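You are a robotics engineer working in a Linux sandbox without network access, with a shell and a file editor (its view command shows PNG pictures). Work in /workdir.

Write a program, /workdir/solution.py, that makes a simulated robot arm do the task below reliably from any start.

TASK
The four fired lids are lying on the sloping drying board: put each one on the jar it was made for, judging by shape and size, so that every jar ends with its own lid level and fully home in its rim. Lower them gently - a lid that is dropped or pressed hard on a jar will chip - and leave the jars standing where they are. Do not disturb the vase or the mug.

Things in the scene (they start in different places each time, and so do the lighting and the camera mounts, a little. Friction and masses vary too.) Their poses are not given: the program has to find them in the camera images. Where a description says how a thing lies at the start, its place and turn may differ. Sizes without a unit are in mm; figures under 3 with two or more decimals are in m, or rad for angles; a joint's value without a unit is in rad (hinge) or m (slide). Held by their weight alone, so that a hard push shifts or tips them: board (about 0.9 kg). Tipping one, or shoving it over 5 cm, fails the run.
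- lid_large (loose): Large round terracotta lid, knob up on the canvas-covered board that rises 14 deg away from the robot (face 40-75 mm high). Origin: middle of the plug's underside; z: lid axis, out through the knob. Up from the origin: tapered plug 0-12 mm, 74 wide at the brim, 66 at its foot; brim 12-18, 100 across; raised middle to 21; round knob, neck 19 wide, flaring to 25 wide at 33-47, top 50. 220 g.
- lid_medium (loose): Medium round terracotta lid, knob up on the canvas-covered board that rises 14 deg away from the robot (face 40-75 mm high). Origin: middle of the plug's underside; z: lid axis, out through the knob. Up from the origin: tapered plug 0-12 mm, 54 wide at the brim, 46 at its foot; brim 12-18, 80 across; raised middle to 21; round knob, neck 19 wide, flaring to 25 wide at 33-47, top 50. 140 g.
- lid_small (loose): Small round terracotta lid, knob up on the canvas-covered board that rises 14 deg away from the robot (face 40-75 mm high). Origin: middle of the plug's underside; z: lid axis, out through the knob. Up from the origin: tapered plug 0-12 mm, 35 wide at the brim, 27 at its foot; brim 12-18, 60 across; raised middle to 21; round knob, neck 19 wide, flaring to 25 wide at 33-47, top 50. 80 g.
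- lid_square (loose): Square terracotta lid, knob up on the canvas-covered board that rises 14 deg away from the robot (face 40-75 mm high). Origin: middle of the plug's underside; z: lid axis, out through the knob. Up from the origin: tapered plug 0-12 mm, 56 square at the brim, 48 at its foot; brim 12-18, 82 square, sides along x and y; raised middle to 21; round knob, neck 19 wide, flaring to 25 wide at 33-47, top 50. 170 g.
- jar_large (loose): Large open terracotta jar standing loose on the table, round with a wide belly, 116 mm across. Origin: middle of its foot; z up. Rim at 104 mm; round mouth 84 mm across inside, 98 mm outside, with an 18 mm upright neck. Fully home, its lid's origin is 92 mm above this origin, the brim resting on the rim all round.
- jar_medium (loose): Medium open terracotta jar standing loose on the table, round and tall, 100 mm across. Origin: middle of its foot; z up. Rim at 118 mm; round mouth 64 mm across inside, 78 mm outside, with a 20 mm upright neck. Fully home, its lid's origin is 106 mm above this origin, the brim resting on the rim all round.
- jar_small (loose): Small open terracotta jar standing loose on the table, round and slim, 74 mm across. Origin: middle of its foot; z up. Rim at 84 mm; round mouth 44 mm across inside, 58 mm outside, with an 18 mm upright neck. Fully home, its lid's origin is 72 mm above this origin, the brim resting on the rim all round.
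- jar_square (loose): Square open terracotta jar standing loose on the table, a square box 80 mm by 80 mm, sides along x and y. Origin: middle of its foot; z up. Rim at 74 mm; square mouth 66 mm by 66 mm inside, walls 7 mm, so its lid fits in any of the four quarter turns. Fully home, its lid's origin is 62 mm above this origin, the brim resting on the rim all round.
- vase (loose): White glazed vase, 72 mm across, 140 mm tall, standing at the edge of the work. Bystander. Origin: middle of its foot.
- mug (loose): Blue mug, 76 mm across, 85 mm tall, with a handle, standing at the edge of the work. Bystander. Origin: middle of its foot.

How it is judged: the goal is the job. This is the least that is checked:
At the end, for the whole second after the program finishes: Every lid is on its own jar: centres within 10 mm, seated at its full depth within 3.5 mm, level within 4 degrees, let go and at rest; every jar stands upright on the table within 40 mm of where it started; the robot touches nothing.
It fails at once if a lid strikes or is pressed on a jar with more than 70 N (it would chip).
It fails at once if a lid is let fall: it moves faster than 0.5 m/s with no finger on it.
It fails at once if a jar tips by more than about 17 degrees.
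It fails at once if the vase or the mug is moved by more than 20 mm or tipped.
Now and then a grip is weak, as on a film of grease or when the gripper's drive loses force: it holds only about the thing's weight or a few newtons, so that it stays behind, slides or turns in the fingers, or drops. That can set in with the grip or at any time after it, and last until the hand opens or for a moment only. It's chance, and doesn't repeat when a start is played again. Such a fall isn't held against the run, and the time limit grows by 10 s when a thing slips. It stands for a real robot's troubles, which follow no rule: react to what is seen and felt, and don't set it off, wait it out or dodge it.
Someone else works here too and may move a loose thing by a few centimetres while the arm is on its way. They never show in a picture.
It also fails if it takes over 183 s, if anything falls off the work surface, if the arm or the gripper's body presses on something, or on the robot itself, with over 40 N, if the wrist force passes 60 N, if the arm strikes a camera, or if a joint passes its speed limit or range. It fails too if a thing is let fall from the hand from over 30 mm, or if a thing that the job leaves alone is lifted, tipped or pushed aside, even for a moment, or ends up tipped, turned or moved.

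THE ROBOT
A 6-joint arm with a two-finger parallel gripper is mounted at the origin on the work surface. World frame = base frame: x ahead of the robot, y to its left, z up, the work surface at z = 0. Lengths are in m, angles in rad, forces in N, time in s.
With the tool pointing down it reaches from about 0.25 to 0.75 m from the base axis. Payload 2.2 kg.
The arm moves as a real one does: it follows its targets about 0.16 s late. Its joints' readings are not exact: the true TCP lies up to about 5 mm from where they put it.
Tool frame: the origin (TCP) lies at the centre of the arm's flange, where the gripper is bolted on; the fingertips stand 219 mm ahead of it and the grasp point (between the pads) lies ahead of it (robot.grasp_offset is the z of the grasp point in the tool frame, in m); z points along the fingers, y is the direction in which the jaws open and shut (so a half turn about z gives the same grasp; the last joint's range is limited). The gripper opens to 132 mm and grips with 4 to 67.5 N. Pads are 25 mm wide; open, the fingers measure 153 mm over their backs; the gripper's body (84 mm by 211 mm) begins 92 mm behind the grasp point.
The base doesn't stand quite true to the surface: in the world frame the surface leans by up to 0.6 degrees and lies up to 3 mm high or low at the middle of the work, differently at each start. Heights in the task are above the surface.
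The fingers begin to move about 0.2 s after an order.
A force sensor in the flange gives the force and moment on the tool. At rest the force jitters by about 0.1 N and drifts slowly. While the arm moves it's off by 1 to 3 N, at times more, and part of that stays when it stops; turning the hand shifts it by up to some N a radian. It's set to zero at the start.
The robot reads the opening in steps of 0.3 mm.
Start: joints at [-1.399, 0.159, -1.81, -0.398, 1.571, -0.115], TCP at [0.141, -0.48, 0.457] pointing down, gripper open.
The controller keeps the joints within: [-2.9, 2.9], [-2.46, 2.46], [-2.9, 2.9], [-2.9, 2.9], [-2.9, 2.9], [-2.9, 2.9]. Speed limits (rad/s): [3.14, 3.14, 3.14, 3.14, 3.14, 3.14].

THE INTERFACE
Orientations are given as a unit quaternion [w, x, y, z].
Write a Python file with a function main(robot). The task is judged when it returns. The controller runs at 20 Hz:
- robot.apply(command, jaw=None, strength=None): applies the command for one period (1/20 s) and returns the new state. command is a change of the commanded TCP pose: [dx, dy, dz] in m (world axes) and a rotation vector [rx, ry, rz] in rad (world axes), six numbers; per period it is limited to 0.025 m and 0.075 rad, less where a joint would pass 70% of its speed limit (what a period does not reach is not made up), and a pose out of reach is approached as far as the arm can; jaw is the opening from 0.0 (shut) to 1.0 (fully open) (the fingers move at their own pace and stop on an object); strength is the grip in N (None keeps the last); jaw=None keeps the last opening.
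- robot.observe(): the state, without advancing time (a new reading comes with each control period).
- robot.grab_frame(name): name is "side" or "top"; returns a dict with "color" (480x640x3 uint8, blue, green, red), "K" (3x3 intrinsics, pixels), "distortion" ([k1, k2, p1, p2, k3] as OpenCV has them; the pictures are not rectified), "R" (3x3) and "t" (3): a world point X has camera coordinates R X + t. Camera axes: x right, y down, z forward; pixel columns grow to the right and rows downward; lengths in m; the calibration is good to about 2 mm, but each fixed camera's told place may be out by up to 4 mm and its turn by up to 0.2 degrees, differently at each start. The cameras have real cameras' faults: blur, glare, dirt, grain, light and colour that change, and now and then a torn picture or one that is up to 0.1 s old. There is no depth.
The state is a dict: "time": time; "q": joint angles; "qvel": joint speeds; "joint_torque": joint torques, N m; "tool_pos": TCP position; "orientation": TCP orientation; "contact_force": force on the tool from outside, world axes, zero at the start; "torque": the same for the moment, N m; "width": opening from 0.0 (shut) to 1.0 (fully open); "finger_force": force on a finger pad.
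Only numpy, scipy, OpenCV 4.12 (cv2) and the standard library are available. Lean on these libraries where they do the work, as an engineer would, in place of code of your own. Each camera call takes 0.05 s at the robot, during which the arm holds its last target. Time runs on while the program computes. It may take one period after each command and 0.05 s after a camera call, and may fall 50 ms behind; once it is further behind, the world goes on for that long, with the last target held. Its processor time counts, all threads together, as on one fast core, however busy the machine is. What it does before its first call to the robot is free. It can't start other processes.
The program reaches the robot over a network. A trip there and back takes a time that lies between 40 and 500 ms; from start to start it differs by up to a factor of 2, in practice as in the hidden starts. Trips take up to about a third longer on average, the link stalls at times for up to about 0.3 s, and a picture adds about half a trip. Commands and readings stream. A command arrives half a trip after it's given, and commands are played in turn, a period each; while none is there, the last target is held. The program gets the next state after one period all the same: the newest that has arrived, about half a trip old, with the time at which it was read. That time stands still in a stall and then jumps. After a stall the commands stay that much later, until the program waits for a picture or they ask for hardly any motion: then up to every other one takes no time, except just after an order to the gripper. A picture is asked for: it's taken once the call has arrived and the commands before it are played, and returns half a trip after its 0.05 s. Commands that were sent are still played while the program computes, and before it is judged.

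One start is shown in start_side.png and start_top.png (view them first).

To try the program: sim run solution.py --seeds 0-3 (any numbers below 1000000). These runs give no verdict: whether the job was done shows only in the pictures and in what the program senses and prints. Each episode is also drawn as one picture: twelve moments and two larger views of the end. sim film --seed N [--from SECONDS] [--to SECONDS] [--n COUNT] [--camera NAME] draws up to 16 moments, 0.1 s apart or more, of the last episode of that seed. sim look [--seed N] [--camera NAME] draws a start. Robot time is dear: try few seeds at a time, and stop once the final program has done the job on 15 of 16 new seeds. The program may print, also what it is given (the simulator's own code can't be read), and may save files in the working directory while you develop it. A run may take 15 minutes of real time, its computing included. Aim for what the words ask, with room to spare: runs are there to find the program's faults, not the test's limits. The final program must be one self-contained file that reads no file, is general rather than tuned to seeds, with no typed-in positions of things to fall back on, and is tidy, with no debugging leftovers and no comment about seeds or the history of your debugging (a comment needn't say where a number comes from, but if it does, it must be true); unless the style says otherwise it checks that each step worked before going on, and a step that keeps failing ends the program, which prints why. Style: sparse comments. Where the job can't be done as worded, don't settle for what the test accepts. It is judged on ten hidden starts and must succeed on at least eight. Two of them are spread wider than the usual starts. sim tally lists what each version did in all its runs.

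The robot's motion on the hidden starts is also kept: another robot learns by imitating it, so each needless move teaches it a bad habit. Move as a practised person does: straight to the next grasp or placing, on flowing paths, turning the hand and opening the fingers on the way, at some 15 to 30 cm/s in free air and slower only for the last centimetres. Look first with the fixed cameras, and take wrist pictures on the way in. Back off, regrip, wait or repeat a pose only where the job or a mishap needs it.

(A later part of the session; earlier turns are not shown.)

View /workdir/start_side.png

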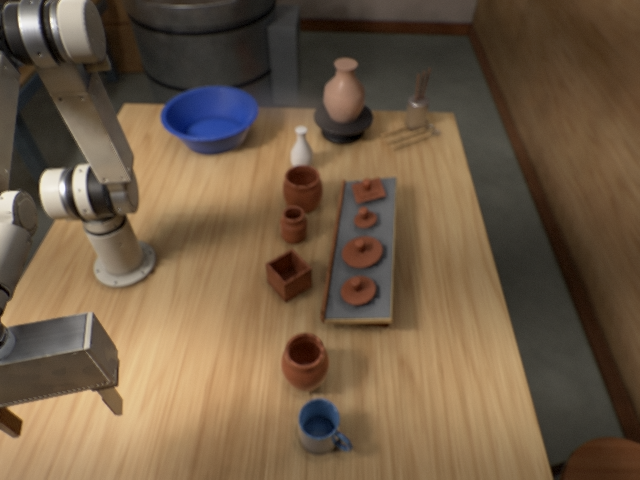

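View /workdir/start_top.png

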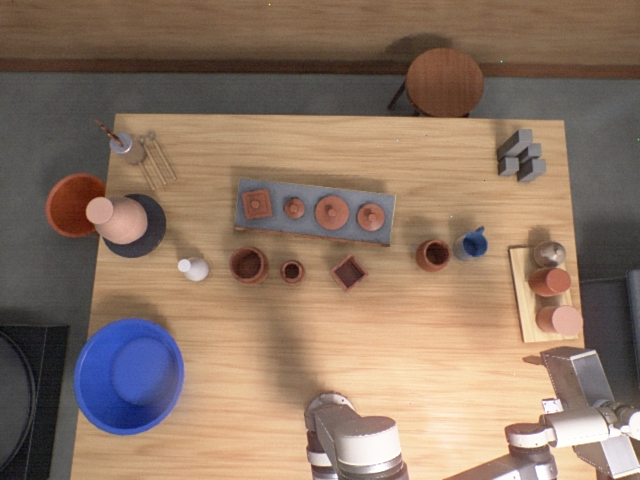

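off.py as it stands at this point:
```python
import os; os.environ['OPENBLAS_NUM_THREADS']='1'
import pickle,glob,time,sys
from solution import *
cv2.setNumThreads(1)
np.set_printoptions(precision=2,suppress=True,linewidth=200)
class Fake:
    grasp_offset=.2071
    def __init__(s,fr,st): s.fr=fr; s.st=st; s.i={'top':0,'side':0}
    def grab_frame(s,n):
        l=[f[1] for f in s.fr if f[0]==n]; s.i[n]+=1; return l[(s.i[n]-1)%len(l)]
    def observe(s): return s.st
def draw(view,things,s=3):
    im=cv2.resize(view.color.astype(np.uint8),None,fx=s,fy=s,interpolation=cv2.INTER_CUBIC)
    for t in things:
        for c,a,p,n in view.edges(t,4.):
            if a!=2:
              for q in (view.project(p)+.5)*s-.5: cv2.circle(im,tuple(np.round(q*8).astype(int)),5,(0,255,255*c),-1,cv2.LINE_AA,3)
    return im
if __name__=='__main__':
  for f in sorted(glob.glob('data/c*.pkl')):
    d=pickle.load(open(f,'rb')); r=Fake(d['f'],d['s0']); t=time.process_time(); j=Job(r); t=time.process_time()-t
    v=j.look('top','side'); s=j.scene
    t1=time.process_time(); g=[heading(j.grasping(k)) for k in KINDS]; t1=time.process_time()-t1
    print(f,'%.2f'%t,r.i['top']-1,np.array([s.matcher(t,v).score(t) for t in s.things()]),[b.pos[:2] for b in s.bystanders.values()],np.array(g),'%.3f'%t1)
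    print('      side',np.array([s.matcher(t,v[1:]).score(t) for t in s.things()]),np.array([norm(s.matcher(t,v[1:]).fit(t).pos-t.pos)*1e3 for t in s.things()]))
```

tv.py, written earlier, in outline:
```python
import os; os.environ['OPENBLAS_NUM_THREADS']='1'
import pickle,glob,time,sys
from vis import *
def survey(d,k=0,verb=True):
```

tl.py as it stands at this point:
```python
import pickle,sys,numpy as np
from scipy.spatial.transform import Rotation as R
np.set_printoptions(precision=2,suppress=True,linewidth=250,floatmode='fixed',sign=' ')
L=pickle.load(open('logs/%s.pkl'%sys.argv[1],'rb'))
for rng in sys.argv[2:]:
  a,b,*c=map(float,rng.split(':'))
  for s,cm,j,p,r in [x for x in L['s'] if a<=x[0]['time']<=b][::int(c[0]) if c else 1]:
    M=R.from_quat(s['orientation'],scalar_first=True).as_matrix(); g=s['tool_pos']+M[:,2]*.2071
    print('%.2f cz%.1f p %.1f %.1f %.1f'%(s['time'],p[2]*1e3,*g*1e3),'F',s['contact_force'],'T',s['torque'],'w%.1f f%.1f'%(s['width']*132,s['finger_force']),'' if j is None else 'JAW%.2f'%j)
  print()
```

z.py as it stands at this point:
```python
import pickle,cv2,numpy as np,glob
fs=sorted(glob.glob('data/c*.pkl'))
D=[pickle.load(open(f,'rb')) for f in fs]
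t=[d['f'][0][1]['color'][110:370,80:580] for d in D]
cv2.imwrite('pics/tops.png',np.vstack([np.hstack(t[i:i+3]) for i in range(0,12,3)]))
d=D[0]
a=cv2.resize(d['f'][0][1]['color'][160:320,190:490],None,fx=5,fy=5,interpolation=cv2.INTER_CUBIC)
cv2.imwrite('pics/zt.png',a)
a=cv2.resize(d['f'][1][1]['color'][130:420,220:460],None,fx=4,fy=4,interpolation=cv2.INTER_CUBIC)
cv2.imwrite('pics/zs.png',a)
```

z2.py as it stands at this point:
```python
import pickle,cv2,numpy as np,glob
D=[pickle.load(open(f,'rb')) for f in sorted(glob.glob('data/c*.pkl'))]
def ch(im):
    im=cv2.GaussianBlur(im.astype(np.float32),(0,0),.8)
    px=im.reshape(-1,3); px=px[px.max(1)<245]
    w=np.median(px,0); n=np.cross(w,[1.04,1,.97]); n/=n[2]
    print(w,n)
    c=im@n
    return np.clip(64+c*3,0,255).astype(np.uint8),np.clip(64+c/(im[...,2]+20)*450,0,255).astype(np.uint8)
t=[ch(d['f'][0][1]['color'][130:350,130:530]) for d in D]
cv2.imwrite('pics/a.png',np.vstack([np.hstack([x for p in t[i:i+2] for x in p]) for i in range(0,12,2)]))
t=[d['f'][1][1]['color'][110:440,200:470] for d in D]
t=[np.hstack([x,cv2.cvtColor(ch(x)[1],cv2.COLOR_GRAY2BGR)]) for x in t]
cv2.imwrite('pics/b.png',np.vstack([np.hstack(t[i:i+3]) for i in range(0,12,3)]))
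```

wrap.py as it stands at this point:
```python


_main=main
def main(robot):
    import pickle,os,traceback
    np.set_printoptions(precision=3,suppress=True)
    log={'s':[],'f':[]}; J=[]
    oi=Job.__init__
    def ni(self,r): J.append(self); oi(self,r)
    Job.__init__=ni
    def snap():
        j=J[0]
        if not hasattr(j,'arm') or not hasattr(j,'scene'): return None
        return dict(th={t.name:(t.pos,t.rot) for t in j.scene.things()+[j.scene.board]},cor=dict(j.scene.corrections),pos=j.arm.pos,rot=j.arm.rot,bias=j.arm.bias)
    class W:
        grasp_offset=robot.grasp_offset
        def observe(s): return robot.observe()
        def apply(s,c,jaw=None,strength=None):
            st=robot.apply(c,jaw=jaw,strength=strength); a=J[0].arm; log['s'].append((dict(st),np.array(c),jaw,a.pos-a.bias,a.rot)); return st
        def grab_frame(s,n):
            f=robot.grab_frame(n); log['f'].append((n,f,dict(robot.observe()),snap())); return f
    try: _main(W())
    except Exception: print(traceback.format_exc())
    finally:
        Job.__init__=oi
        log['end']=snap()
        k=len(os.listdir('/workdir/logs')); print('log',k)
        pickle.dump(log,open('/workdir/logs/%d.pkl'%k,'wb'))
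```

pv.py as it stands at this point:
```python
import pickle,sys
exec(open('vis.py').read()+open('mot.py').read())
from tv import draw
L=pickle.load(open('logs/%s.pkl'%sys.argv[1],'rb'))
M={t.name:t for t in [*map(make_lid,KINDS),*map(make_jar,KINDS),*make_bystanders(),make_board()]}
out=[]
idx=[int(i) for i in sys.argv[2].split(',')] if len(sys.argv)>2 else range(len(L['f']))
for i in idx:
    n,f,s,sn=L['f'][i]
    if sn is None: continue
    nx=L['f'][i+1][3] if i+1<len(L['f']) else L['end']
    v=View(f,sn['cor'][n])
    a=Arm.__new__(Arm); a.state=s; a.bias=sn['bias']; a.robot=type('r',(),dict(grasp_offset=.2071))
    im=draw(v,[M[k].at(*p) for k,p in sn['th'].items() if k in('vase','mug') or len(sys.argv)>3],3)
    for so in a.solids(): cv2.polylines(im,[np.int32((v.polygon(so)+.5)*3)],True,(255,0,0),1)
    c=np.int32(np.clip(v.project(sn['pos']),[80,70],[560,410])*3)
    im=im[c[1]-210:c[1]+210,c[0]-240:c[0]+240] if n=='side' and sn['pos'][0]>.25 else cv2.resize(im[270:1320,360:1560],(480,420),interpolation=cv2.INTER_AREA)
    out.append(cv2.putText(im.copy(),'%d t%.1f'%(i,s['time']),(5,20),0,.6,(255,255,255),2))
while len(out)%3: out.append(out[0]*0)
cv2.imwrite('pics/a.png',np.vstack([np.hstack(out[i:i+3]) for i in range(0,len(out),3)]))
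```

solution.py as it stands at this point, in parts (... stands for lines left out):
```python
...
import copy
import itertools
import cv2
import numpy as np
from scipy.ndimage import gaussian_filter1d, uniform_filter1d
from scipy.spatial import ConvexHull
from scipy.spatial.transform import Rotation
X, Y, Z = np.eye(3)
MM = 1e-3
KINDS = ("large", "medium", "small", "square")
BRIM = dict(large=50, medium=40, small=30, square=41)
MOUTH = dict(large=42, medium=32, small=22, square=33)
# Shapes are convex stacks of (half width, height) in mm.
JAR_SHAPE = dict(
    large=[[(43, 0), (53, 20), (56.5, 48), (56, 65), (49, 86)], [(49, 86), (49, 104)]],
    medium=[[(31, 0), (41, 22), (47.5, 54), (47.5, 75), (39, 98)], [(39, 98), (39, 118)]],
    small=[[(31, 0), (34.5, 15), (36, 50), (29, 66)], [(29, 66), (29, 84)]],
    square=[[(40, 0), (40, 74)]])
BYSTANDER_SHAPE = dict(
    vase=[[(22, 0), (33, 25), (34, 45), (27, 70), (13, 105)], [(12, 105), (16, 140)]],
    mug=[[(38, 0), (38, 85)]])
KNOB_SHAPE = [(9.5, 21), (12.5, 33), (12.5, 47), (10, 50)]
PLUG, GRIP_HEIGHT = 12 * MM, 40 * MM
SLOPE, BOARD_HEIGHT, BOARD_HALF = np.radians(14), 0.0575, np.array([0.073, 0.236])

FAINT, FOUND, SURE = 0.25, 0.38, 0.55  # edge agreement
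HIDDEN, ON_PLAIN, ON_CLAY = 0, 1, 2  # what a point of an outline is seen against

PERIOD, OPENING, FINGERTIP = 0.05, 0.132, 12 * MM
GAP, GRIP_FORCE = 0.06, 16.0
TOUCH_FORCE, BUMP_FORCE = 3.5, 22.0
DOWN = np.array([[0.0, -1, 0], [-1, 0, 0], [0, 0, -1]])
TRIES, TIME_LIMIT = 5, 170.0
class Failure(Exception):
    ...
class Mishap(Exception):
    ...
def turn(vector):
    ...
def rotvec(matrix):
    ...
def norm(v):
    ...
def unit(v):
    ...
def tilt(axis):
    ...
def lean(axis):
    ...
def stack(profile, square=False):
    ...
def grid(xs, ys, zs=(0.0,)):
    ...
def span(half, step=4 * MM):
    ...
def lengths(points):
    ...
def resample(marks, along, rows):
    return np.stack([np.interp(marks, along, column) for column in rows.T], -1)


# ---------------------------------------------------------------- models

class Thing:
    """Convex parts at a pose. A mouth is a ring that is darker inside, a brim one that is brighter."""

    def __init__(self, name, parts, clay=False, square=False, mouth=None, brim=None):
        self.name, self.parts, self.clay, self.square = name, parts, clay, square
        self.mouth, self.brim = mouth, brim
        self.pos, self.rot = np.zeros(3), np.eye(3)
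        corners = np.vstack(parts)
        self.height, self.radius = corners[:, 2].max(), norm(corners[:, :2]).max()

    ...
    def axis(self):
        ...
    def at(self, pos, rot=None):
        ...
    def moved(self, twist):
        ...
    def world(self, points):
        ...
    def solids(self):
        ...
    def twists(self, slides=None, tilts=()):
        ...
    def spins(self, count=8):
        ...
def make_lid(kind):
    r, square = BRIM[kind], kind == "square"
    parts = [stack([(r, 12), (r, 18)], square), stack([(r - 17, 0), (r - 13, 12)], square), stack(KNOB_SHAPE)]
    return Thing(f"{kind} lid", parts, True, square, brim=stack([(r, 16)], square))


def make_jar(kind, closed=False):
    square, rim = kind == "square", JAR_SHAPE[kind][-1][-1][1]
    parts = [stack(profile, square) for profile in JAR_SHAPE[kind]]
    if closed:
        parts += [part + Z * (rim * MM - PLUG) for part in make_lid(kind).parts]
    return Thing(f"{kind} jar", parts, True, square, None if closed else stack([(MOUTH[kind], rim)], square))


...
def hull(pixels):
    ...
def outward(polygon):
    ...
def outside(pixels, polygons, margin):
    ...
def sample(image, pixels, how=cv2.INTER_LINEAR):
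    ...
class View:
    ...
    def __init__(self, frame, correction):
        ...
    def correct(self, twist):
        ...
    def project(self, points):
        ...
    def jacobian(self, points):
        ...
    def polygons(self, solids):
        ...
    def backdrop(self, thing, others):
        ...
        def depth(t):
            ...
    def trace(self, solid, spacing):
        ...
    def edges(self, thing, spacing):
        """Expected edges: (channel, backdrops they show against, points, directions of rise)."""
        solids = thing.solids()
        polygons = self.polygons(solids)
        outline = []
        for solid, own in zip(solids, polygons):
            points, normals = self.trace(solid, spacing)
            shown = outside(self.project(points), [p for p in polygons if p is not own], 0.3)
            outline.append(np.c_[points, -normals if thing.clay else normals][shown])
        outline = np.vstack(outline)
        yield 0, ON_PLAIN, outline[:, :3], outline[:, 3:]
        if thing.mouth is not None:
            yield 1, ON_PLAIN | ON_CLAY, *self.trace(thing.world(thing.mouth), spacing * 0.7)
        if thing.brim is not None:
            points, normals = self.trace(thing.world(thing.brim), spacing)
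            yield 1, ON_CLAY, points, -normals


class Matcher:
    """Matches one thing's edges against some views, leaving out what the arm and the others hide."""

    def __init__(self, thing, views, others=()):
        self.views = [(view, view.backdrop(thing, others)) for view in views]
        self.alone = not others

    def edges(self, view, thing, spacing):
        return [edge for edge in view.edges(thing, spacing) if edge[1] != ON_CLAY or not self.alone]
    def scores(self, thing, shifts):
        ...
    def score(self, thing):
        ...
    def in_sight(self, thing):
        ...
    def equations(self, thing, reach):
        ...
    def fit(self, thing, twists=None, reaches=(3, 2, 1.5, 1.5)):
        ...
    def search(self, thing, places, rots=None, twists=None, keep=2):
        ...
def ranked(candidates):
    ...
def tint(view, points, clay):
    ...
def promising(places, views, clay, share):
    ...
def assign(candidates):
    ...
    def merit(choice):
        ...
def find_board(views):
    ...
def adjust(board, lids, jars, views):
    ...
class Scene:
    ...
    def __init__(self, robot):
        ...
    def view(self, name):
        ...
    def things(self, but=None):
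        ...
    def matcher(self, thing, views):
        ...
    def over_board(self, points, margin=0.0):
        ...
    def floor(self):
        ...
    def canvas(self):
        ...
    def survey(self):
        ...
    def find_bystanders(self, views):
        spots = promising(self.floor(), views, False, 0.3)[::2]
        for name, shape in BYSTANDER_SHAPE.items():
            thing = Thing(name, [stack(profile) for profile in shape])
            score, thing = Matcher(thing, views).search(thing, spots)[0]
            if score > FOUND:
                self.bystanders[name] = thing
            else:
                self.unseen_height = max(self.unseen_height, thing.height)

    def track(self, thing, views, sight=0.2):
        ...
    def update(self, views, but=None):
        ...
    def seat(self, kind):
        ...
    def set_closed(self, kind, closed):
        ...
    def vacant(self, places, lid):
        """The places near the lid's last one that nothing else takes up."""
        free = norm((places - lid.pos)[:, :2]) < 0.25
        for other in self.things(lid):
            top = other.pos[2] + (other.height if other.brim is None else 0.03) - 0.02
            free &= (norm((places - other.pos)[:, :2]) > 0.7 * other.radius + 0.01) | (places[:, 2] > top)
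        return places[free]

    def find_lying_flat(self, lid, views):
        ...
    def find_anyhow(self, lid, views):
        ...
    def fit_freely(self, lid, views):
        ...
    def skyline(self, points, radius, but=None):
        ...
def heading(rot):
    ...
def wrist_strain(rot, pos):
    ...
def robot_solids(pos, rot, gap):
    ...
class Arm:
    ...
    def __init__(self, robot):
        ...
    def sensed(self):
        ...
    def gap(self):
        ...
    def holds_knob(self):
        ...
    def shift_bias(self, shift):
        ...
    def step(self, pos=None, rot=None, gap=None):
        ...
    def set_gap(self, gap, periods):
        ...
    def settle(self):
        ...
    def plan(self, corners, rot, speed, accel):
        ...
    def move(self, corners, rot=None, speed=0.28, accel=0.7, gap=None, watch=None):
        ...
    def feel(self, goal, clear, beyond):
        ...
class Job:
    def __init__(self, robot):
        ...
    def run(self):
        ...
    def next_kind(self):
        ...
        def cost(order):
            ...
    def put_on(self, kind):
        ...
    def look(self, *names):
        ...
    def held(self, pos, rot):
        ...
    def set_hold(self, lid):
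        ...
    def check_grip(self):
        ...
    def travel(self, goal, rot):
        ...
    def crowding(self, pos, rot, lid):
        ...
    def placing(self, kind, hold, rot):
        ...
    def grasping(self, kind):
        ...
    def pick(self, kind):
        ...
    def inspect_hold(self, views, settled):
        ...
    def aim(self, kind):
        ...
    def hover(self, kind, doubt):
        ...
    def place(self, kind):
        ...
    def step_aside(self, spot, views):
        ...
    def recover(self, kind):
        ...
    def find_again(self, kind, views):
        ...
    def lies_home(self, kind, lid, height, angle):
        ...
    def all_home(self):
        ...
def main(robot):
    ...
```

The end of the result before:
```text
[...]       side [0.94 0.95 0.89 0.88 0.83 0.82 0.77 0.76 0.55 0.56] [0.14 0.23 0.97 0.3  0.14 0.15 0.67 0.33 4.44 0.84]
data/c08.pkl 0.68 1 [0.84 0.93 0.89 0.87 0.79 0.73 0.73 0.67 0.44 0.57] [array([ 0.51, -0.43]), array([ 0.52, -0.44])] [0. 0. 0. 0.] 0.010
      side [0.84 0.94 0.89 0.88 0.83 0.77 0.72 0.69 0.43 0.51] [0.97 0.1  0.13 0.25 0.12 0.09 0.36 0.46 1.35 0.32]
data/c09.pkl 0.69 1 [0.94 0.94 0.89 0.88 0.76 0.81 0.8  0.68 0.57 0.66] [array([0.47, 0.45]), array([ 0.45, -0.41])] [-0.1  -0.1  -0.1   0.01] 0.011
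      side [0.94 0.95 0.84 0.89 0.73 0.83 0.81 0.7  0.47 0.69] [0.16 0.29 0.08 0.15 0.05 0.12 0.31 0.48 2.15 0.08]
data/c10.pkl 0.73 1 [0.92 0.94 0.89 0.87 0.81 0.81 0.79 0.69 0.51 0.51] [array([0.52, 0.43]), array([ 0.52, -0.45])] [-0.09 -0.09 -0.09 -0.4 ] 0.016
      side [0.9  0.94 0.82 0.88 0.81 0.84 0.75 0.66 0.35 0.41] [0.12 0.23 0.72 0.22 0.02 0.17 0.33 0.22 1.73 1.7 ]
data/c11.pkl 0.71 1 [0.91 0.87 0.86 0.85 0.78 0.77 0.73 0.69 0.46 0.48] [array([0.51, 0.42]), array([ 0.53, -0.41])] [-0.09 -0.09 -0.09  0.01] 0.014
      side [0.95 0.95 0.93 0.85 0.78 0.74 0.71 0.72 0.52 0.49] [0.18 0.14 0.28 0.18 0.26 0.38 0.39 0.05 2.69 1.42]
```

```bash
cd /workdir; python3 - <<'E'
s=open('solution.py').read()
s=s.replace('''    vase=[[(22, 0), (33, 25), (34, 45), (27, 70), (13, 105)], [(12, 105), (16, 140)]],
    mug=[[(38, 0), (38, 85)]])''','''    mug=[[(38, 0), (38, 85)]],
    vase=[[(22, 0), (33, 25), (34, 45), (27, 70), (13, 105)], [(12, 105), (16, 140)]])''')
s=s.replace('''                self.bystanders[name] = thing
''','''                self.bystanders[name] = thing
                spots = spots[norm(spots - thing.pos) > 0.07]
''')
open('solution.py','w').write(s)
E
cat > vz.py <<'E'
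from off import *
out=[]
for f in sorted(glob.glob('data/c*.pkl')):
    d=pickle.load(open(f,'rb')); j=Job(Fake(d['f'],d['s0'])); v=j.look('top','side'); s=j.scene
    print([(b.name,b.pos[:2],round(float(s.matcher(b,v).score(b)),2)) for b in s.bystanders.values()])
    if len(s.bystanders)<2 or len(out)>=4: continue
    row=[]
    for b in s.bystanders.values():
        for w in v:
            c=np.int32(w.project(b.pos+Z*.06)*5); row.append(draw(w,[b],5)[c[1]-170:c[1]+170,c[0]-170:c[0]+170])
    out.append(np.hstack(row))
cv2.imwrite('pics/a.png',np.vstack(out))
E
python3 vz.py
```

View /workdir/pics/a.png

```text
[('mug', array([ 0.5 , -0.46]), 0.58), ('vase', array([0.51, 0.45]), 0.46)]
[('mug', array([ 0.54, -0.39]), 0.49), ('vase', array([0.55, 0.45]), 0.51)]
[('mug', array([ 0.5 , -0.42]), 0.62), ('vase', array([0.48, 0.43]), 0.38)]
[('mug', array([ 0.53, -0.39]), 0.56)]
[('mug', array([ 0.5 , -0.41]), 0.46), ('vase', array([0.49, 0.44]), 0.5)]
[('mug', array([ 0.51, -0.39]), 0.59)]
[('mug', array([ 0.55, -0.37]), 0.52), ('vase', array([0.51, 0.42]), 0.53)]
[('mug', array([ 0.55, -0.42]), 0.6), ('vase', array([0.5 , 0.41]), 0.62)]
[('mug', array([ 0.52, -0.44]), 0.65)]
[('mug', array([ 0.45, -0.41]), 0.66), ('vase', array([0.47, 0.45]), 0.57)]
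[('mug', array([ 0.52, -0.45]), 0.51), ('vase', array([0.52, 0.43]), 0.51)]
[('mug', array([ 0.53, -0.41]), 0.48), ('vase', array([0.51, 0.42]), 0.46)]
```

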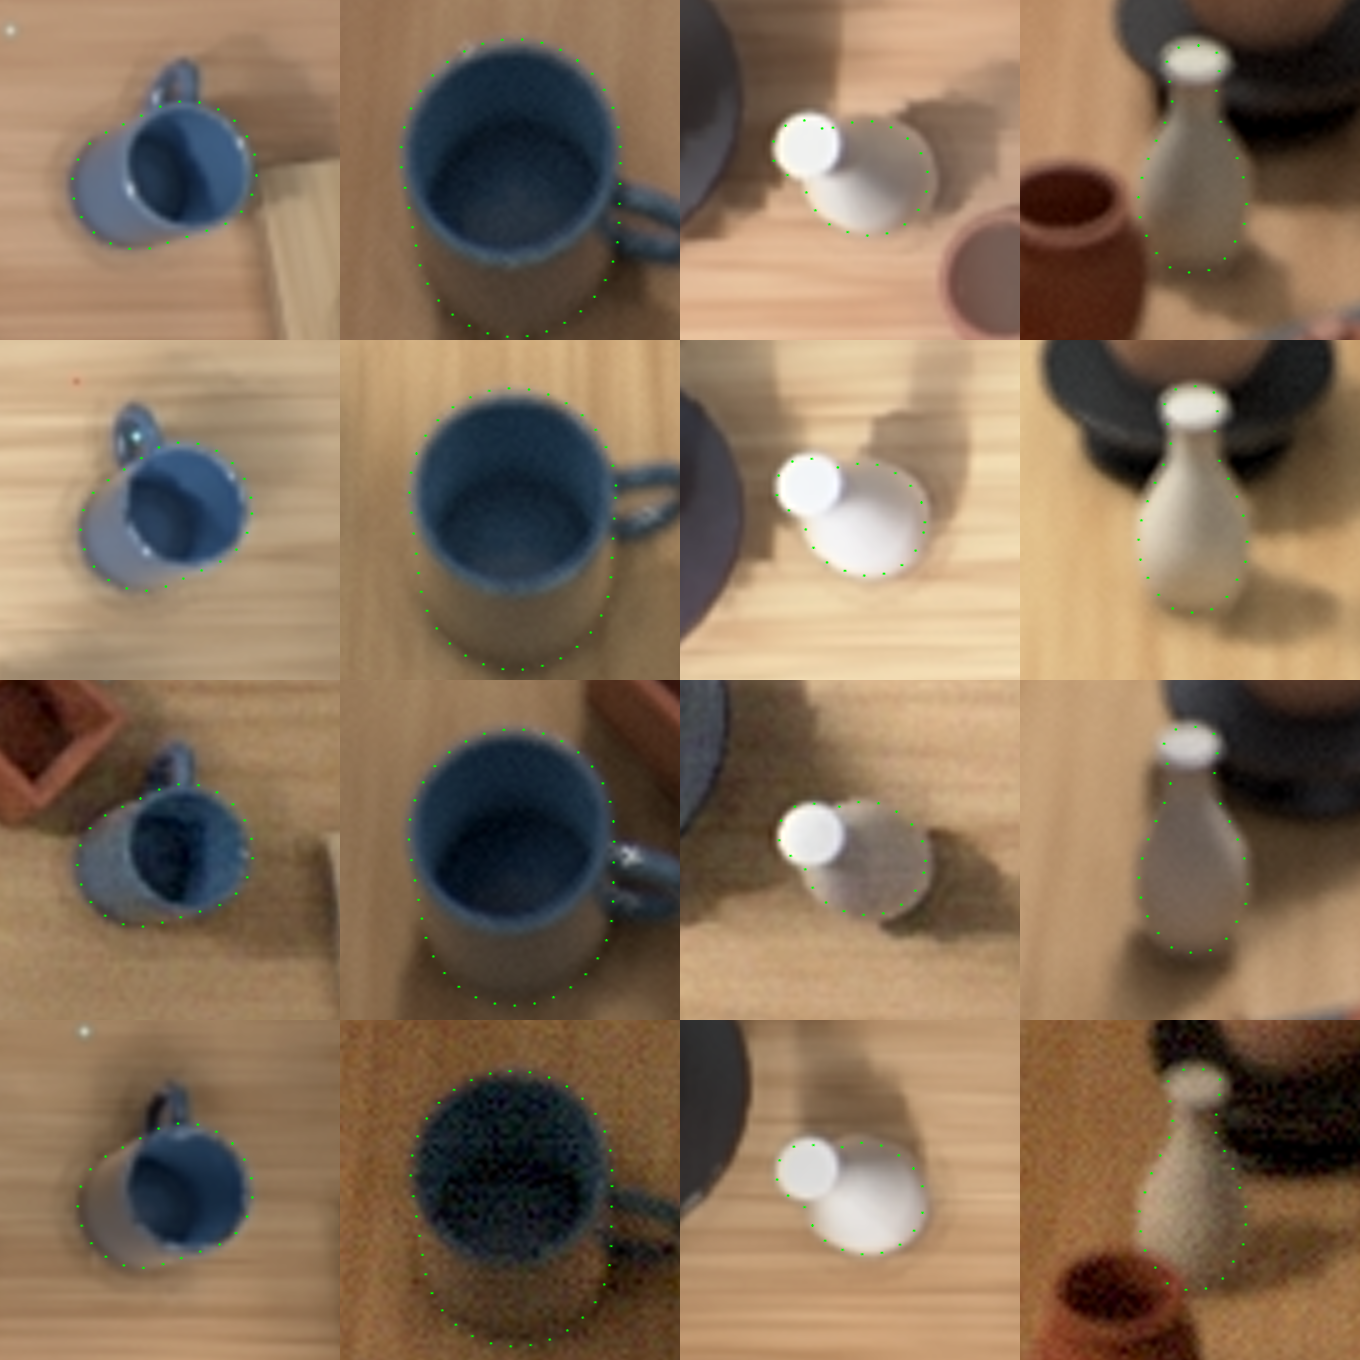

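```bash
cd /workdir; python3 - <<'E'
s=open('solution.py').read()
def rep(a,b):
    global s
    assert s.count(a)==1,(a,s.count(a))
    s=s.replace(a,b)
a=s.index("BYSTANDER_SHAPE = dict("); b=s.index("KNOB_SHAPE =")
s=s[:a]+"VASE_SHAPE = [[(26, 0), (34, 25), (35, 45), (28, 70), (13, 105)], [(12, 105), (19, 140)]]\nMUG_SHAPE = [(38, 0), (38, 85)]\n"+s[b:]
rep('''A mouth is a ring that is darker inside, a brim one that is brighter."""''','''A ring is (points, +1 if darker inside or -1, backdrops it shows against)."""''')
rep("square=False, mouth=None, brim=None):","square=False, ring=None):")
rep('''self.clay, self.square = name, parts, clay, square
        self.mouth, self.brim = mouth, brim
''','''self.clay, self.square, self.ring = name, parts, clay, square, ring
''')
rep("brim=stack([(r, 16)], square))","(stack([(r, 16)], square), -1, ON_CLAY))")
rep('''    return Thing(f"{kind} jar", parts, True, square, None if closed else stack([(MOUTH[kind], rim)], square))
''','''    mouth = stack([(MOUTH[kind], rim)], square), 1, ON_PLAIN | ON_CLAY
    return Thing(f"{kind} jar", parts, True, square, None if closed else mouth)


def make_bystanders():
    lip = stack(VASE_SHAPE[-1][-1:]), -1, ON_PLAIN | ON_CLAY
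    return Thing("mug", [stack(MUG_SHAPE)]), Thing("vase", [stack(profile) for profile in VASE_SHAPE], ring=lip)
''')
a=s.index("        if thing.mouth is not None:"); b=s.index("\n\nclass Matcher")
s=s[:a]+'''        if thing.ring:
            ring, sign, against = thing.ring
            points, normals = self.trace(thing.world(ring), spacing * (1 if against == ON_CLAY else 0.7))
            yield 1, against, points, sign * normals
'''+s[b:]
rep('''        for name, shape in BYSTANDER_SHAPE.items():
            thing = Thing(name, [stack(profile) for profile in shape])
''','''        for thing in make_bystanders():
''')
rep("self.bystanders[name] = thing","self.bystanders[thing.name] = thing")
rep("(other.height if other.brim is None else 0.03)","(0.03 if other in self.lids.values() else other.height)")
open('solution.py','w').write(s)
w=open('wrap.py').read()
w=w.replace("    class W:",'''    of=Arm.feel
    def nf(self,*a):
        r=of(self,*a); print('  feel t%.1f'%self.state['time'],r and (round(r[0]*1e3,1),r[1]),'bias',self.bias*1e3); return r
    Arm.feel=nf
    class W:''').replace("        Job.__init__=oi\n","        Job.__init__=oi; Arm.feel=of\n").replace("print('log',k)","print('log',k,'pictures',len(log['f']))")
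w=w.replace("bias=j.arm.bias)","bias=j.arm.bias,hold=j.hold and (j.hold.name,j.hold.pos,j.hold.rot))")
open('wrap.py','w').write(w)
p=open('pv.py').read()
p=p.replace("exec(open('vis.py').read()+open('mot.py').read())\nfrom tv import draw","from off import *").replace(",make_board()]","]")
p=p.replace("sn['th'].items() if k in('vase','mug') or len(sys.argv)>3","nx['th'].items() if k!='board'")
p=p.replace("for so in a.solids(): cv2.polylines(im,[np.int32((v.polygon(so)+.5)*3)]","for so in v.polygons(robot_solids(*a.sensed(),a.gap())): cv2.polylines(im,[np.int32((so+.5)*3)]")
open('pv.py','w').write(p)
E
python3 vz.py; cat solution.py wrap.py > dev.py; time sim run dev.py --seeds 0-3
```

```text
[('mug', array([ 0.5 , -0.46]), 0.58), ('vase', array([0.51, 0.44]), 0.56)]
[('mug', array([ 0.54, -0.39]), 0.49), ('vase', array([0.55, 0.44]), 0.55)]
[('mug', array([ 0.5 , -0.42]), 0.62), ('vase', array([0.48, 0.43]), 0.49)]
[('mug', array([ 0.53, -0.39]), 0.56), ('vase', array([0.57, 0.39]), 0.4)]
[('mug', array([ 0.5 , -0.41]), 0.46), ('vase', array([0.49, 0.44]), 0.55)]
[('mug', array([ 0.51, -0.39]), 0.59), ('vase', array([0.53, 0.38]), 0.4)]
[('mug', array([ 0.55, -0.37]), 0.52), ('vase', array([0.51, 0.42]), 0.58)]
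[('mug', array([ 0.55, -0.42]), 0.6), ('vase', array([0.49, 0.41]), 0.64)]
[('mug', array([ 0.52, -0.44]), 0.65), ('vase', array([0.47, 0.45]), 0.41)]
[('mug', array([ 0.45, -0.41]), 0.66), ('vase', array([0.47, 0.45]), 0.62)]
[('mug', array([ 0.52, -0.45]), 0.51), ('vase', array([0.52, 0.43]), 0.56)]
[('mug', array([ 0.53, -0.41]), 0.48), ('vase', array([0.51, 0.42]), 0.46)]
seed 0: ran (50.96 s, 5.58 s of it while the program computed)
  peaks (forces smoothed over 0.04 s; joint_speed as a share of its limit): {'wrist_N': 21.58, 'joint_speed': 0.34}
  printed:
      feel t12.1 (np.float64(-1.1), array([-0.954,  1.092,  5.427,  0.267,  0.319,  0.   ])) bias [-1.785  0.383 -0.416]
      feel t21.6 (np.float64(-1.8), array([-2.67 ,  1.666,  7.359,  0.24 ,  0.559, -0.008])) bias [-1.285  0.431 -0.291]
      feel t30.6 (np.float64(0.5), array([-1.522, -0.252,  5.133, -0.027,  0.321, -0.005])) bias [-1.185  0.441 -0.266]
      feel t39.8 (np.float64(-6.4), array([-0.502, -1.048,  4.19 , -0.243,  0.08 ,  0.003])) bias [-1.175  0.442 -0.264]
    The small lid does not look seated.
    Stopped: cannot find the small lid again
    log 3 pictures 25
seed 1: ran (51.82 s, 5.42 s of it while the program computed)
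  peaks (forces smoothed over 0.04 s; joint_speed as a share of its limit): {'wrist_N': 19.29, 'joint_speed': 0.32}
  printed:
      feel t12.6 (np.float64(-4.9), array([-1.145,  1.404,  4.958,  0.241,  0.277, -0.019])) bias [-4.299  0.014 -1.066]
      feel t21.9 (np.float64(-1.3), array([-2.434,  0.369,  7.298,  0.041,  0.583, -0.015])) bias [-4.722  0.015 -1.17 ]
      feel t31.3 (np.float64(1.0), array([-1.633,  0.273,  5.176,  0.149,  0.369, -0.009])) bias [-4.937  0.038 -1.223]
      feel t40.3 (np.float64(-0.6), array([-1.82 , -0.825,  6.091, -0.226,  0.368, -0.014])) bias [-4.84   0.038 -1.199]
    The large lid does not look seated.
    Stopped: cannot find the large lid again
    log 4 pictures 25
seed 2: ran (38.14 s, 1.28 s of it while the program computed)
  peaks (forces smoothed over 0.04 s; joint_speed as a share of its limit): {'wrist_N': 22.56, 'joint_speed': 0.35}
  printed:
      feel t11.3 (np.float64(-0.9), array([-2.615,  1.733,  6.234,  0.374,  0.587, -0.005])) bias [ 1.853 -0.39   0.456]
      feel t18.9 (np.float64(-0.3), array([-1.803,  0.275,  3.593,  0.017,  0.402, -0.002])) bias [ 3.139 -0.392  0.776]
      feel t26.9 (np.float64(0.9), array([-3.357, -1.176,  8.126, -0.274,  0.844,  0.003])) bias [ 3.877 -0.393  0.96 ]
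      feel t34.9 (np.float64(0.5), array([-2.32 , -2.226,  6.876, -0.47 ,  0.661,  0.029])) bias [ 3.094 -0.392  0.765]
    All four lids are on their jars.
    log 1 pictures 18
seed 3: ran (46.92 s, 5.24 s of it while the program computed)
  peaks (forces smoothed over 0.04 s; joint_speed as a share of its limit): {'wrist_N': 21.94, 'joint_speed': 0.3}
  printed:
      feel t11.3 (np.float64(0.1), array([-1.919, -1.159,  4.854, -0.27 ,  0.482, -0.002])) bias [-0.881  0.174 -0.221]
      feel t20.5 (np.float64(-1.7), array([-3.237, -0.511,  6.386, -0.136,  0.673, -0.   ])) bias [-1.102  0.194 -0.274]
      feel t29.2 (np.float64(-2.4), array([-1.491,  0.864,  3.747,  0.108,  0.225, -0.001])) bias [-0.251  0.116 -0.069]
      feel t36.8 (np.float64(1.5), array([-1.27 ,  0.483,  4.062,  0.168,  0.292,  0.008])) bias [-0.297  0.12  -0.08 ]
    The large lid does not look seated.
    The small lid does not look seated.
    Stopped: the hand cannot get at the knob of the small lid, which lies tilted by 106 degrees
    log 2 pictures 21
seed 0 drawn, picture: /workdir/pics/film_17_0.png
seed 1 drawn, picture: /workdir/pics/film_17_1.png
seed 2 drawn, picture: /workdir/pics/film_17_2.png
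seed 3 drawn, picture: /workdir/pics/film_17_3.png
4 run

real	1m33.533s
user	0m0.018s
sys	0m0.011s
```

View /workdir/pics/film_17_0.png

```bash
cd /workdir; cat > rp.py <<'E'
from off import *
def load(n): return pickle.load(open('logs/%s.pkl'%n,'rb'))
def job_at(L,i,closed=None):
    n,f,s,sn=L['f'][i]
    j=Job.__new__(Job); j.robot=Fake(L['f'][i:],s); j.arm=Arm(j.robot); j.arm.bias=sn['bias']; j.arm.pos=sn['pos']; j.arm.rot=sn['rot']
    sc=j.scene=Scene.__new__(Scene); sc.robot=j.robot; sc.corrections=sn['cor']; th=sn['th']; sc.unseen_height=0
    sc.board=Thing("board", [grid(*np.outer(BOARD_HALF, (-1, 1)))], square=True).at(*th['board'])
    sc.lids={k:make_lid(k).at(*th[k+' lid']) for k in KINDS if k+' lid' in th}
    sc.jars={k:make_jar(k,k not in sc.lids).at(*th[k+' jar']) for k in KINDS}
    sc.bystanders={b.name:b.at(*th[b.name]) for b in make_bystanders() if b.name in th}
    h=sn.get('hold'); j.hold=h and make_lid(h[0].split()[0]).at(*h[1:]); j.fallen=set(); j.depth_errors=[0.]
    return j
def crop(w,things,p,s=4,h=130):
    c=np.int32(w.project(p)*s); return np.pad(draw(w,things,s),((h,h),(h,h),(0,0)))[c[1]:c[1]+2*h,c[0]:c[0]+2*h]
E
cat > fin.py <<'E'
from rp import *
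out=[]
for n in sys.argv[1:]:
    L=load(n); I=[i for i,f in enumerate(L['f']) if f[0]=='top' and f[3] and not any('lid' in k for k in f[3]['th'])]
    if not I: continue
    j=job_at(L,I[0]); v=j.look('top','side'); s=j.scene; row=[]
    for k in KINDS:
        jar=s.jars[k]; m=s.matcher(jar,v); a='%s %-6s closed %.2f/%.2f'%(n,k,m.score(jar),m.in_sight(jar))
        s.set_closed(k,False); seat=s.lids[k]; m=s.matcher(seat,v); l=m.fit(seat); sc,fr=s.fit_freely(seat,v)
        o=s.jars[k]; mo=Matcher(o,v,[t for t in s.things(o) if t is not seat])
        print(a,'open %.2f'%mo.score(o),'lid %.2f %.2f/%.2f'%(m.score(seat),m.score(l),m.in_sight(seat)),(l.pos-seat.pos)*1e3,'free %.2f'%m.score(fr),(fr.pos-seat.pos)*1e3,'%.1f'%np.degrees(tilt(fr.axis)))
        s.set_closed(k,True); row+=[crop(w,[seat],seat.pos,3,100) for w in v]
    out.append(np.hstack(row))
cv2.imwrite('pics/b.png',np.vstack(out))
E
python3 fin.py 1 2 3 4; python3 tl.py 3 9:13:2 37.5:40.5:2; python3 pv.py 3 2,3,4,5,6,7,8,9,14,15,16
```

View /workdir/pics/b.png

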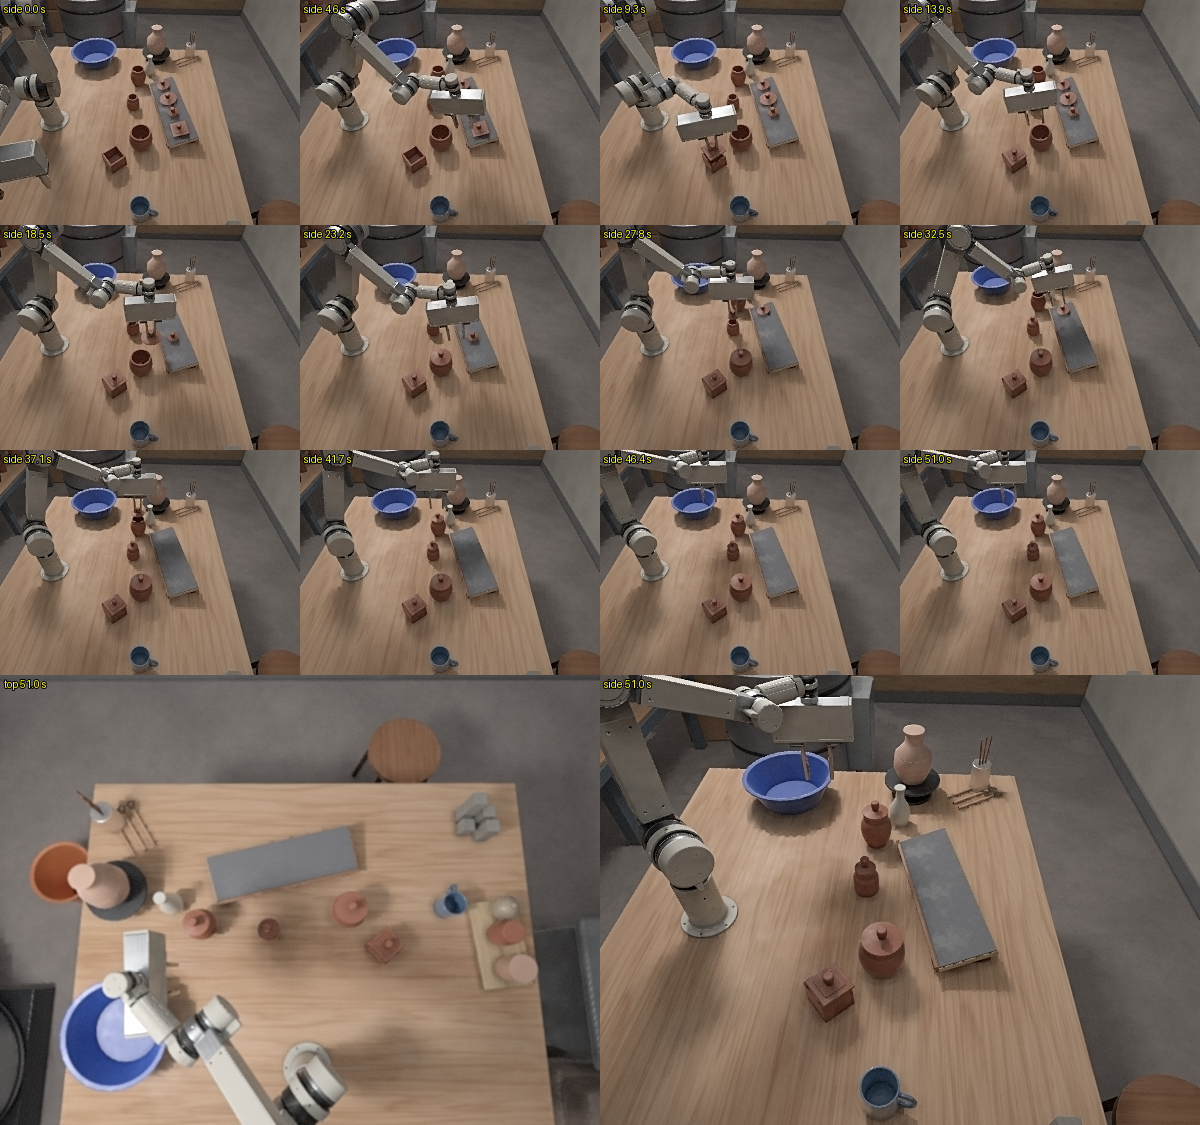

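```text
1 large  closed 0.78/0.91 open 0.38 lid 0.37 0.49/1.04 [ 2.78 -0.32  0.  ] free 0.51 [ 2.86  1.12 -0.82] 4.1
1 medium closed 0.77/0.55 open 0.41 lid 0.59 0.48/0.48 [ 0.04 -3.1   0.  ] free 0.49 [-1.56  2.27 -4.78] 1.9
1 small  closed 0.75/0.78 open 0.40 lid 0.30 0.30/1.00 [-1.08 -0.47  0.  ] free 0.33 [-0.64 -0.15 -0.99] 1.1
1 square closed 0.70/1.00 open 0.43 lid 0.44 0.43/1.03 [ 1.79 -1.47  0.  ] free 0.29 [ 1.81 -0.84 -2.37] 4.1
2 large  closed 0.80/0.44 open 0.33 lid 0.12 0.18/0.52 [ 0.66 -1.51  0.  ] free 0.29 [ 4.83 -1.47 -8.03] 11.4
2 medium closed 0.66/0.51 open 0.32 lid 0.57 0.57/0.58 [1.21 0.41 0.  ] free 0.54 [  0.91  13.22 -15.27] 5.2
2 small  closed 0.39/0.19 open 0.26 lid 0.40 0.42/0.40 [1.16 0.35 0.  ] free 0.46 [ 2.98  7.95 -2.06] 13.1
2 square closed 0.67/0.47 open 0.40 lid 0.35 0.23/0.54 [ 0.92 -3.01  0.  ] free 0.36 [  1.06  -5.36 -10.88] 11.8
3 large  closed 0.71/1.00 open 0.36 lid 0.28 0.28/1.00 [ 2.78 -2.36  0.  ] free 0.18 [ 1.33 -1.   -3.92] 1.8
3 medium closed 0.72/0.53 open 0.33 lid 0.53 0.38/0.46 [-0.79 -2.55  0.  ] free 0.27 [-1.61  1.7  -3.34] 1.7
3 small  closed 0.65/0.86 open 0.36 lid 0.17 0.17/0.84 [ 0.66 -0.72  0.  ] free 0.16 [-0.2  -1.51  0.65] 2.1
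3 square closed 0.54/1.00 open 0.26 lid 0.11 0.31/1.08 [6.89 1.13 0.  ] free 0.29 [ 6.54  1.54 -0.31] 1.7
4 large  closed 0.77/1.00 open 0.43 lid 0.31 0.21/1.02 [ 2.21 -2.85  0.  ] free 0.08 [ 0.89 -1.02 -4.66] 0.8
4 medium closed 0.73/0.57 open 0.46 lid 0.41 0.34/0.44 [ 1.39 -3.93  0.  ] free 0.28 [ -0.91   9.02 -10.6 ] 2.7
4 small  closed 0.80/0.94 open 0.47 lid 0.23 0.25/1.00 [ 2.37 -1.48  0.  ] free 0.16 [ 0.44 -0.61 -2.92] 3.4
4 square closed 0.72/0.97 open 0.42 lid 0.29 0.31/1.02 [ 1.64 -0.88  0.  ] free 0.28 [ 1.44 -0.87 -0.66] 0.8
9.82 cz137.8 p 371.1 -244.0 138.3 F [ 0.05 -0.25 -2.08] T [ 0.01 -0.00  0.00] w24.0 f16.0 
9.93 cz136.9 p 371.0 -244.0 138.2 F [ 0.26 -0.16 -1.94] T [ 0.00 -0.01 -0.01] w24.0 f16.0 
10.00 cz132.5 p 371.0 -244.0 138.2 F [ 0.01 -0.27 -1.80] T [ 0.01 -0.00 -0.00] w24.0 f16.0 
10.12 cz125.1 p 371.0 -244.0 138.2 F [ 0.18 -0.25 -1.68] T [-0.00 -0.00 -0.01] w24.0 f16.0 
10.22 cz118.5 p 371.0 -244.1 137.7 F [-0.30  0.07 -1.51] T [ 0.00 -0.01 -0.01] w24.0 f16.0 
10.32 cz115.7 p 370.8 -244.4 135.5 F [-0.03  0.16 -0.92] T [ 0.02 -0.02  0.00] w24.0 f16.0 
10.42 cz115.3 p 370.0 -244.6 130.6 F [-0.29  0.32 -1.07] T [ 0.02 -0.01  0.01] w24.0 f16.0 
10.53 cz113.7 p 368.4 -244.6 122.9 F [-0.48 -0.06 -1.93] T [ 0.02  0.01  0.00] w24.0 f16.0 
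10.62 cz112.1 p 367.3 -244.5 118.0 F [-0.18 -0.04 -2.08] T [ 0.01  0.01  0.00] w24.0 f16.0 
10.70 cz110.5 p 367.0 -244.7 116.0 F [ 0.24  0.13 -1.83] T [ 0.02  0.00  0.00] w24.0 f16.0 
10.82 cz108.9 p 367.4 -245.2 115.0 F [-0.28 -0.18 -1.43] T [ 0.02 -0.01 -0.01] w24.0 f16.0 
10.91 cz107.3 p 367.4 -245.2 113.9 F [ 0.24  0.21 -1.62] T [ 0.02  0.00  0.00] w24.0 f16.0 
11.03 cz105.7 p 367.3 -245.1 112.0 F [-0.19  0.17 -1.78] T [ 0.02 -0.00  0.00] w24.0 f16.0 
11.08 cz104.1 p 367.3 -245.1 111.0 F [-0.26 -0.14 -2.33] T [ 0.01  0.00  0.00] w24.0 f16.0 
11.22 cz103.0 p 367.3 -245.1 108.7 F [-0.26  0.10 -1.95] T [ 0.01  0.01 -0.00] w24.0 f16.0 
11.32 cz101.5 p 367.3 -245.1 107.2 F [-0.74 -0.19 -2.17] T [ 0.01  0.01 -0.00] w24.0 f16.0 
11.43 cz99.9 p 367.3 -245.1 105.5 F [-0.22 -0.10 -2.24] T [ 0.01  0.00  0.00] w24.0 f16.0 
11.52 cz99.8 p 367.2 -245.0 104.1 F [-0.37  0.20 -2.06] T [ 0.02 -0.00  0.00] w24.0 f16.0 
11.60 cz99.8 p 367.3 -245.1 103.1 F [-0.47  0.28 -1.76] T [ 0.02  0.01  0.00] w24.0 f16.0 
11.68 cz99.6 p 367.3 -245.1 102.1 F [-0.06  0.15 -1.38] T [ 0.02 -0.00  0.00] w24.0 f16.0 
11.82 cz98.6 p 367.2 -245.0 100.4 F [-0.02  0.16 -1.84] T [ 0.03  0.00 -0.00] w24.0 f16.0 
11.90 cz97.0 p 367.3 -245.1 100.3 F [ 0.04  0.26 -1.22] T [ 0.05  0.01  0.00] w24.0 f16.0 
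12.02 cz96.8 p 367.4 -245.2 100.3 F [-0.03  0.38 -1.21] T [ 0.05  0.02  0.01] w24.0 f16.0 
12.12 cz96.8 p 367.8 -245.5 100.2 F [-1.78  1.75  5.50] T [ 0.37  0.45 -0.00] w24.0 f16.0 
12.21 cz96.7 p 368.4 -246.0 100.1 F [-4.38  3.56 12.97] T [ 0.74  0.93 -0.01] w24.0 f16.0 
12.32 cz96.7 p 369.1 -246.7 100.1 F [-5.51  5.40 17.86] T [ 1.06  1.24 -0.00] w24.0 f16.0 
12.43 cz96.7 p 369.3 -246.9 100.1 F [-5.90  5.77 18.86] T [ 1.10  1.33 -0.01] w24.0 f16.0 JAW0.45
12.53 cz98.2 p 369.3 -247.0 100.0 F [-6.08  5.68 19.36] T [ 1.12  1.34  0.00] w24.0 f16.0 
12.62 cz105.2 p 368.9 -246.6 99.3 F [-0.43  0.49  0.19] T [ 0.04  0.03 -0.00] w28.8 f0.0 
12.71 cz119.1 p 368.0 -246.5 98.3 F [-4.05 -2.94  6.91] T [-0.35  0.59 -0.01] w48.1 f2.5 
12.83 cz134.9 p 367.8 -246.7 98.2 F [-4.75 -0.98 10.36] T [-0.18  0.79  0.00] w59.1 f5.0 
12.91 cz143.3 p 367.2 -246.4 98.3 F [-0.53 -5.02  5.94] T [-0.98 -0.34 -0.11] w59.8 f3.6 

37.52 cz164.4 p 438.9 336.0 176.0 F [ 0.93 -0.62 -1.23] T [ 0.02 -0.03  0.00] w24.3 f16.0 
37.62 cz162.8 p 437.2 335.5 170.7 F [ 0.65 -0.81 -1.94] T [ 0.01 -0.02 -0.00] w24.3 f16.0 
37.72 cz161.2 p 436.9 335.6 168.5 F [ 0.79 -0.41 -1.02] T [ 0.01 -0.03 -0.01] w24.3 f16.0 
37.84 cz159.6 p 437.1 335.7 166.6 F [ 1.12 -0.16 -0.63] T [ 0.02 -0.05 -0.00] w24.3 f16.0 
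37.93 cz158.0 p 436.9 335.7 164.9 F [ 0.79 -0.19 -0.94] T [ 0.03 -0.04  0.00] w24.3 f16.0 
38.04 cz156.8 p 436.9 335.6 162.9 F [ 0.78  0.16 -0.84] T [ 0.03 -0.03  0.00] w24.3 f16.0 
38.12 cz155.2 p 436.8 335.6 161.6 F [ 0.80 -0.47 -1.27] T [ 0.01 -0.03  0.00] w24.3 f16.0 
38.24 cz153.7 p 436.8 335.6 159.6 F [ 1.39 -0.92 -0.63] T [ 0.01 -0.05 -0.01] w24.3 f16.0 
38.34 cz152.1 p 436.8 335.6 158.0 F [ 1.55 -0.41 -0.82] T [ 0.02 -0.06  0.00] w24.3 f16.0 
38.43 cz151.3 p 436.8 335.6 156.8 F [ 1.49 -0.70 -0.64] T [ 0.02 -0.06 -0.00] w24.3 f16.0 
38.54 cz151.3 p 436.8 335.6 155.2 F [ 1.48 -0.20 -1.09] T [ 0.02 -0.05 -0.00] w24.3 f16.0 
38.63 cz151.3 p 436.8 335.6 153.7 F [ 0.72  0.15 -1.37] T [ 0.03 -0.03  0.00] w24.3 f16.0 
38.73 cz150.2 p 436.8 335.5 152.3 F [ 1.31  0.15 -1.19] T [ 0.03 -0.05  0.00] w24.3 f16.0 
38.80 cz148.8 p 436.7 335.5 151.8 F [ 1.28 -0.16 -1.23] T [ 0.03 -0.05  0.00] w24.3 f16.0 
38.92 cz148.3 p 436.8 335.6 151.7 F [ 1.27 -0.10 -1.07] T [ 0.02 -0.05  0.01] w24.3 f16.0 
39.03 cz148.2 p 436.9 335.7 151.5 F [ 1.24 -0.25 -1.10] T [ 0.02 -0.04  0.01] w24.3 f16.0 
39.11 cz148.0 p 436.9 335.6 150.7 F [ 0.96  0.55 -1.23] T [ 0.04 -0.04  0.00] w24.3 f16.0 
39.24 cz147.2 p 436.7 335.5 149.0 F [ 0.85  0.07 -1.06] T [ 0.02 -0.03  0.00] w24.3 f16.0 
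39.33 cz145.6 p 436.7 335.5 148.6 F [ 0.90  0.05 -1.35] T [ 0.02 -0.04  0.00] w24.3 f16.0 
39.44 cz145.1 p 436.8 335.6 148.5 F [ 1.15 -0.08 -1.07] T [ 0.01 -0.05  0.00] w24.3 f16.0 
39.54 cz145.0 p 436.9 335.6 148.1 F [ 0.96 -0.21 -0.90] T [ 0.02 -0.05 -0.00] w24.3 f16.0 
39.61 cz144.6 p 436.9 335.6 147.5 F [ 1.25  0.40 -0.67] T [ 0.03 -0.05 -0.00] w24.3 f16.0 
39.75 cz144.0 p 437.3 335.8 146.5 F [ 0.96 -0.84  2.53] T [-0.19 -0.01  0.00] w24.3 f16.0 
39.83 cz143.0 p 437.4 335.9 146.4 F [ 0.24 -1.27  4.79] T [-0.32  0.20  0.01] w24.3 f16.0 JAW0.45
39.94 cz143.0 p 437.5 336.0 146.4 F [-0.74 -1.59  7.09] T [-0.41  0.41  0.00] w24.3 f16.0 
40.03 cz143.0 p 437.8 336.2 146.4 F [-1.95 -1.88  9.57] T [-0.52  0.68  0.01] w24.3 f16.0 
40.14 cz143.3 p 438.3 336.5 146.5 F [-3.61 -2.93 14.30] T [-0.67  1.16 -0.01] w24.3 f16.0 
40.19 cz147.1 p 438.4 336.6 146.5 F [-3.66 -2.98 15.37] T [-0.71  1.25 -0.01] w24.3 f16.0 
40.33 cz157.5 p 437.8 336.3 145.1 F [ 1.39  0.27  0.81] T [ 0.05 -0.06  0.00] w32.0 f0.0 
40.42 cz174.8 p 437.3 336.3 144.2 F [-0.04  0.06 -0.93] T [ 0.00  0.06  0.00] w52.8 f0.1
```

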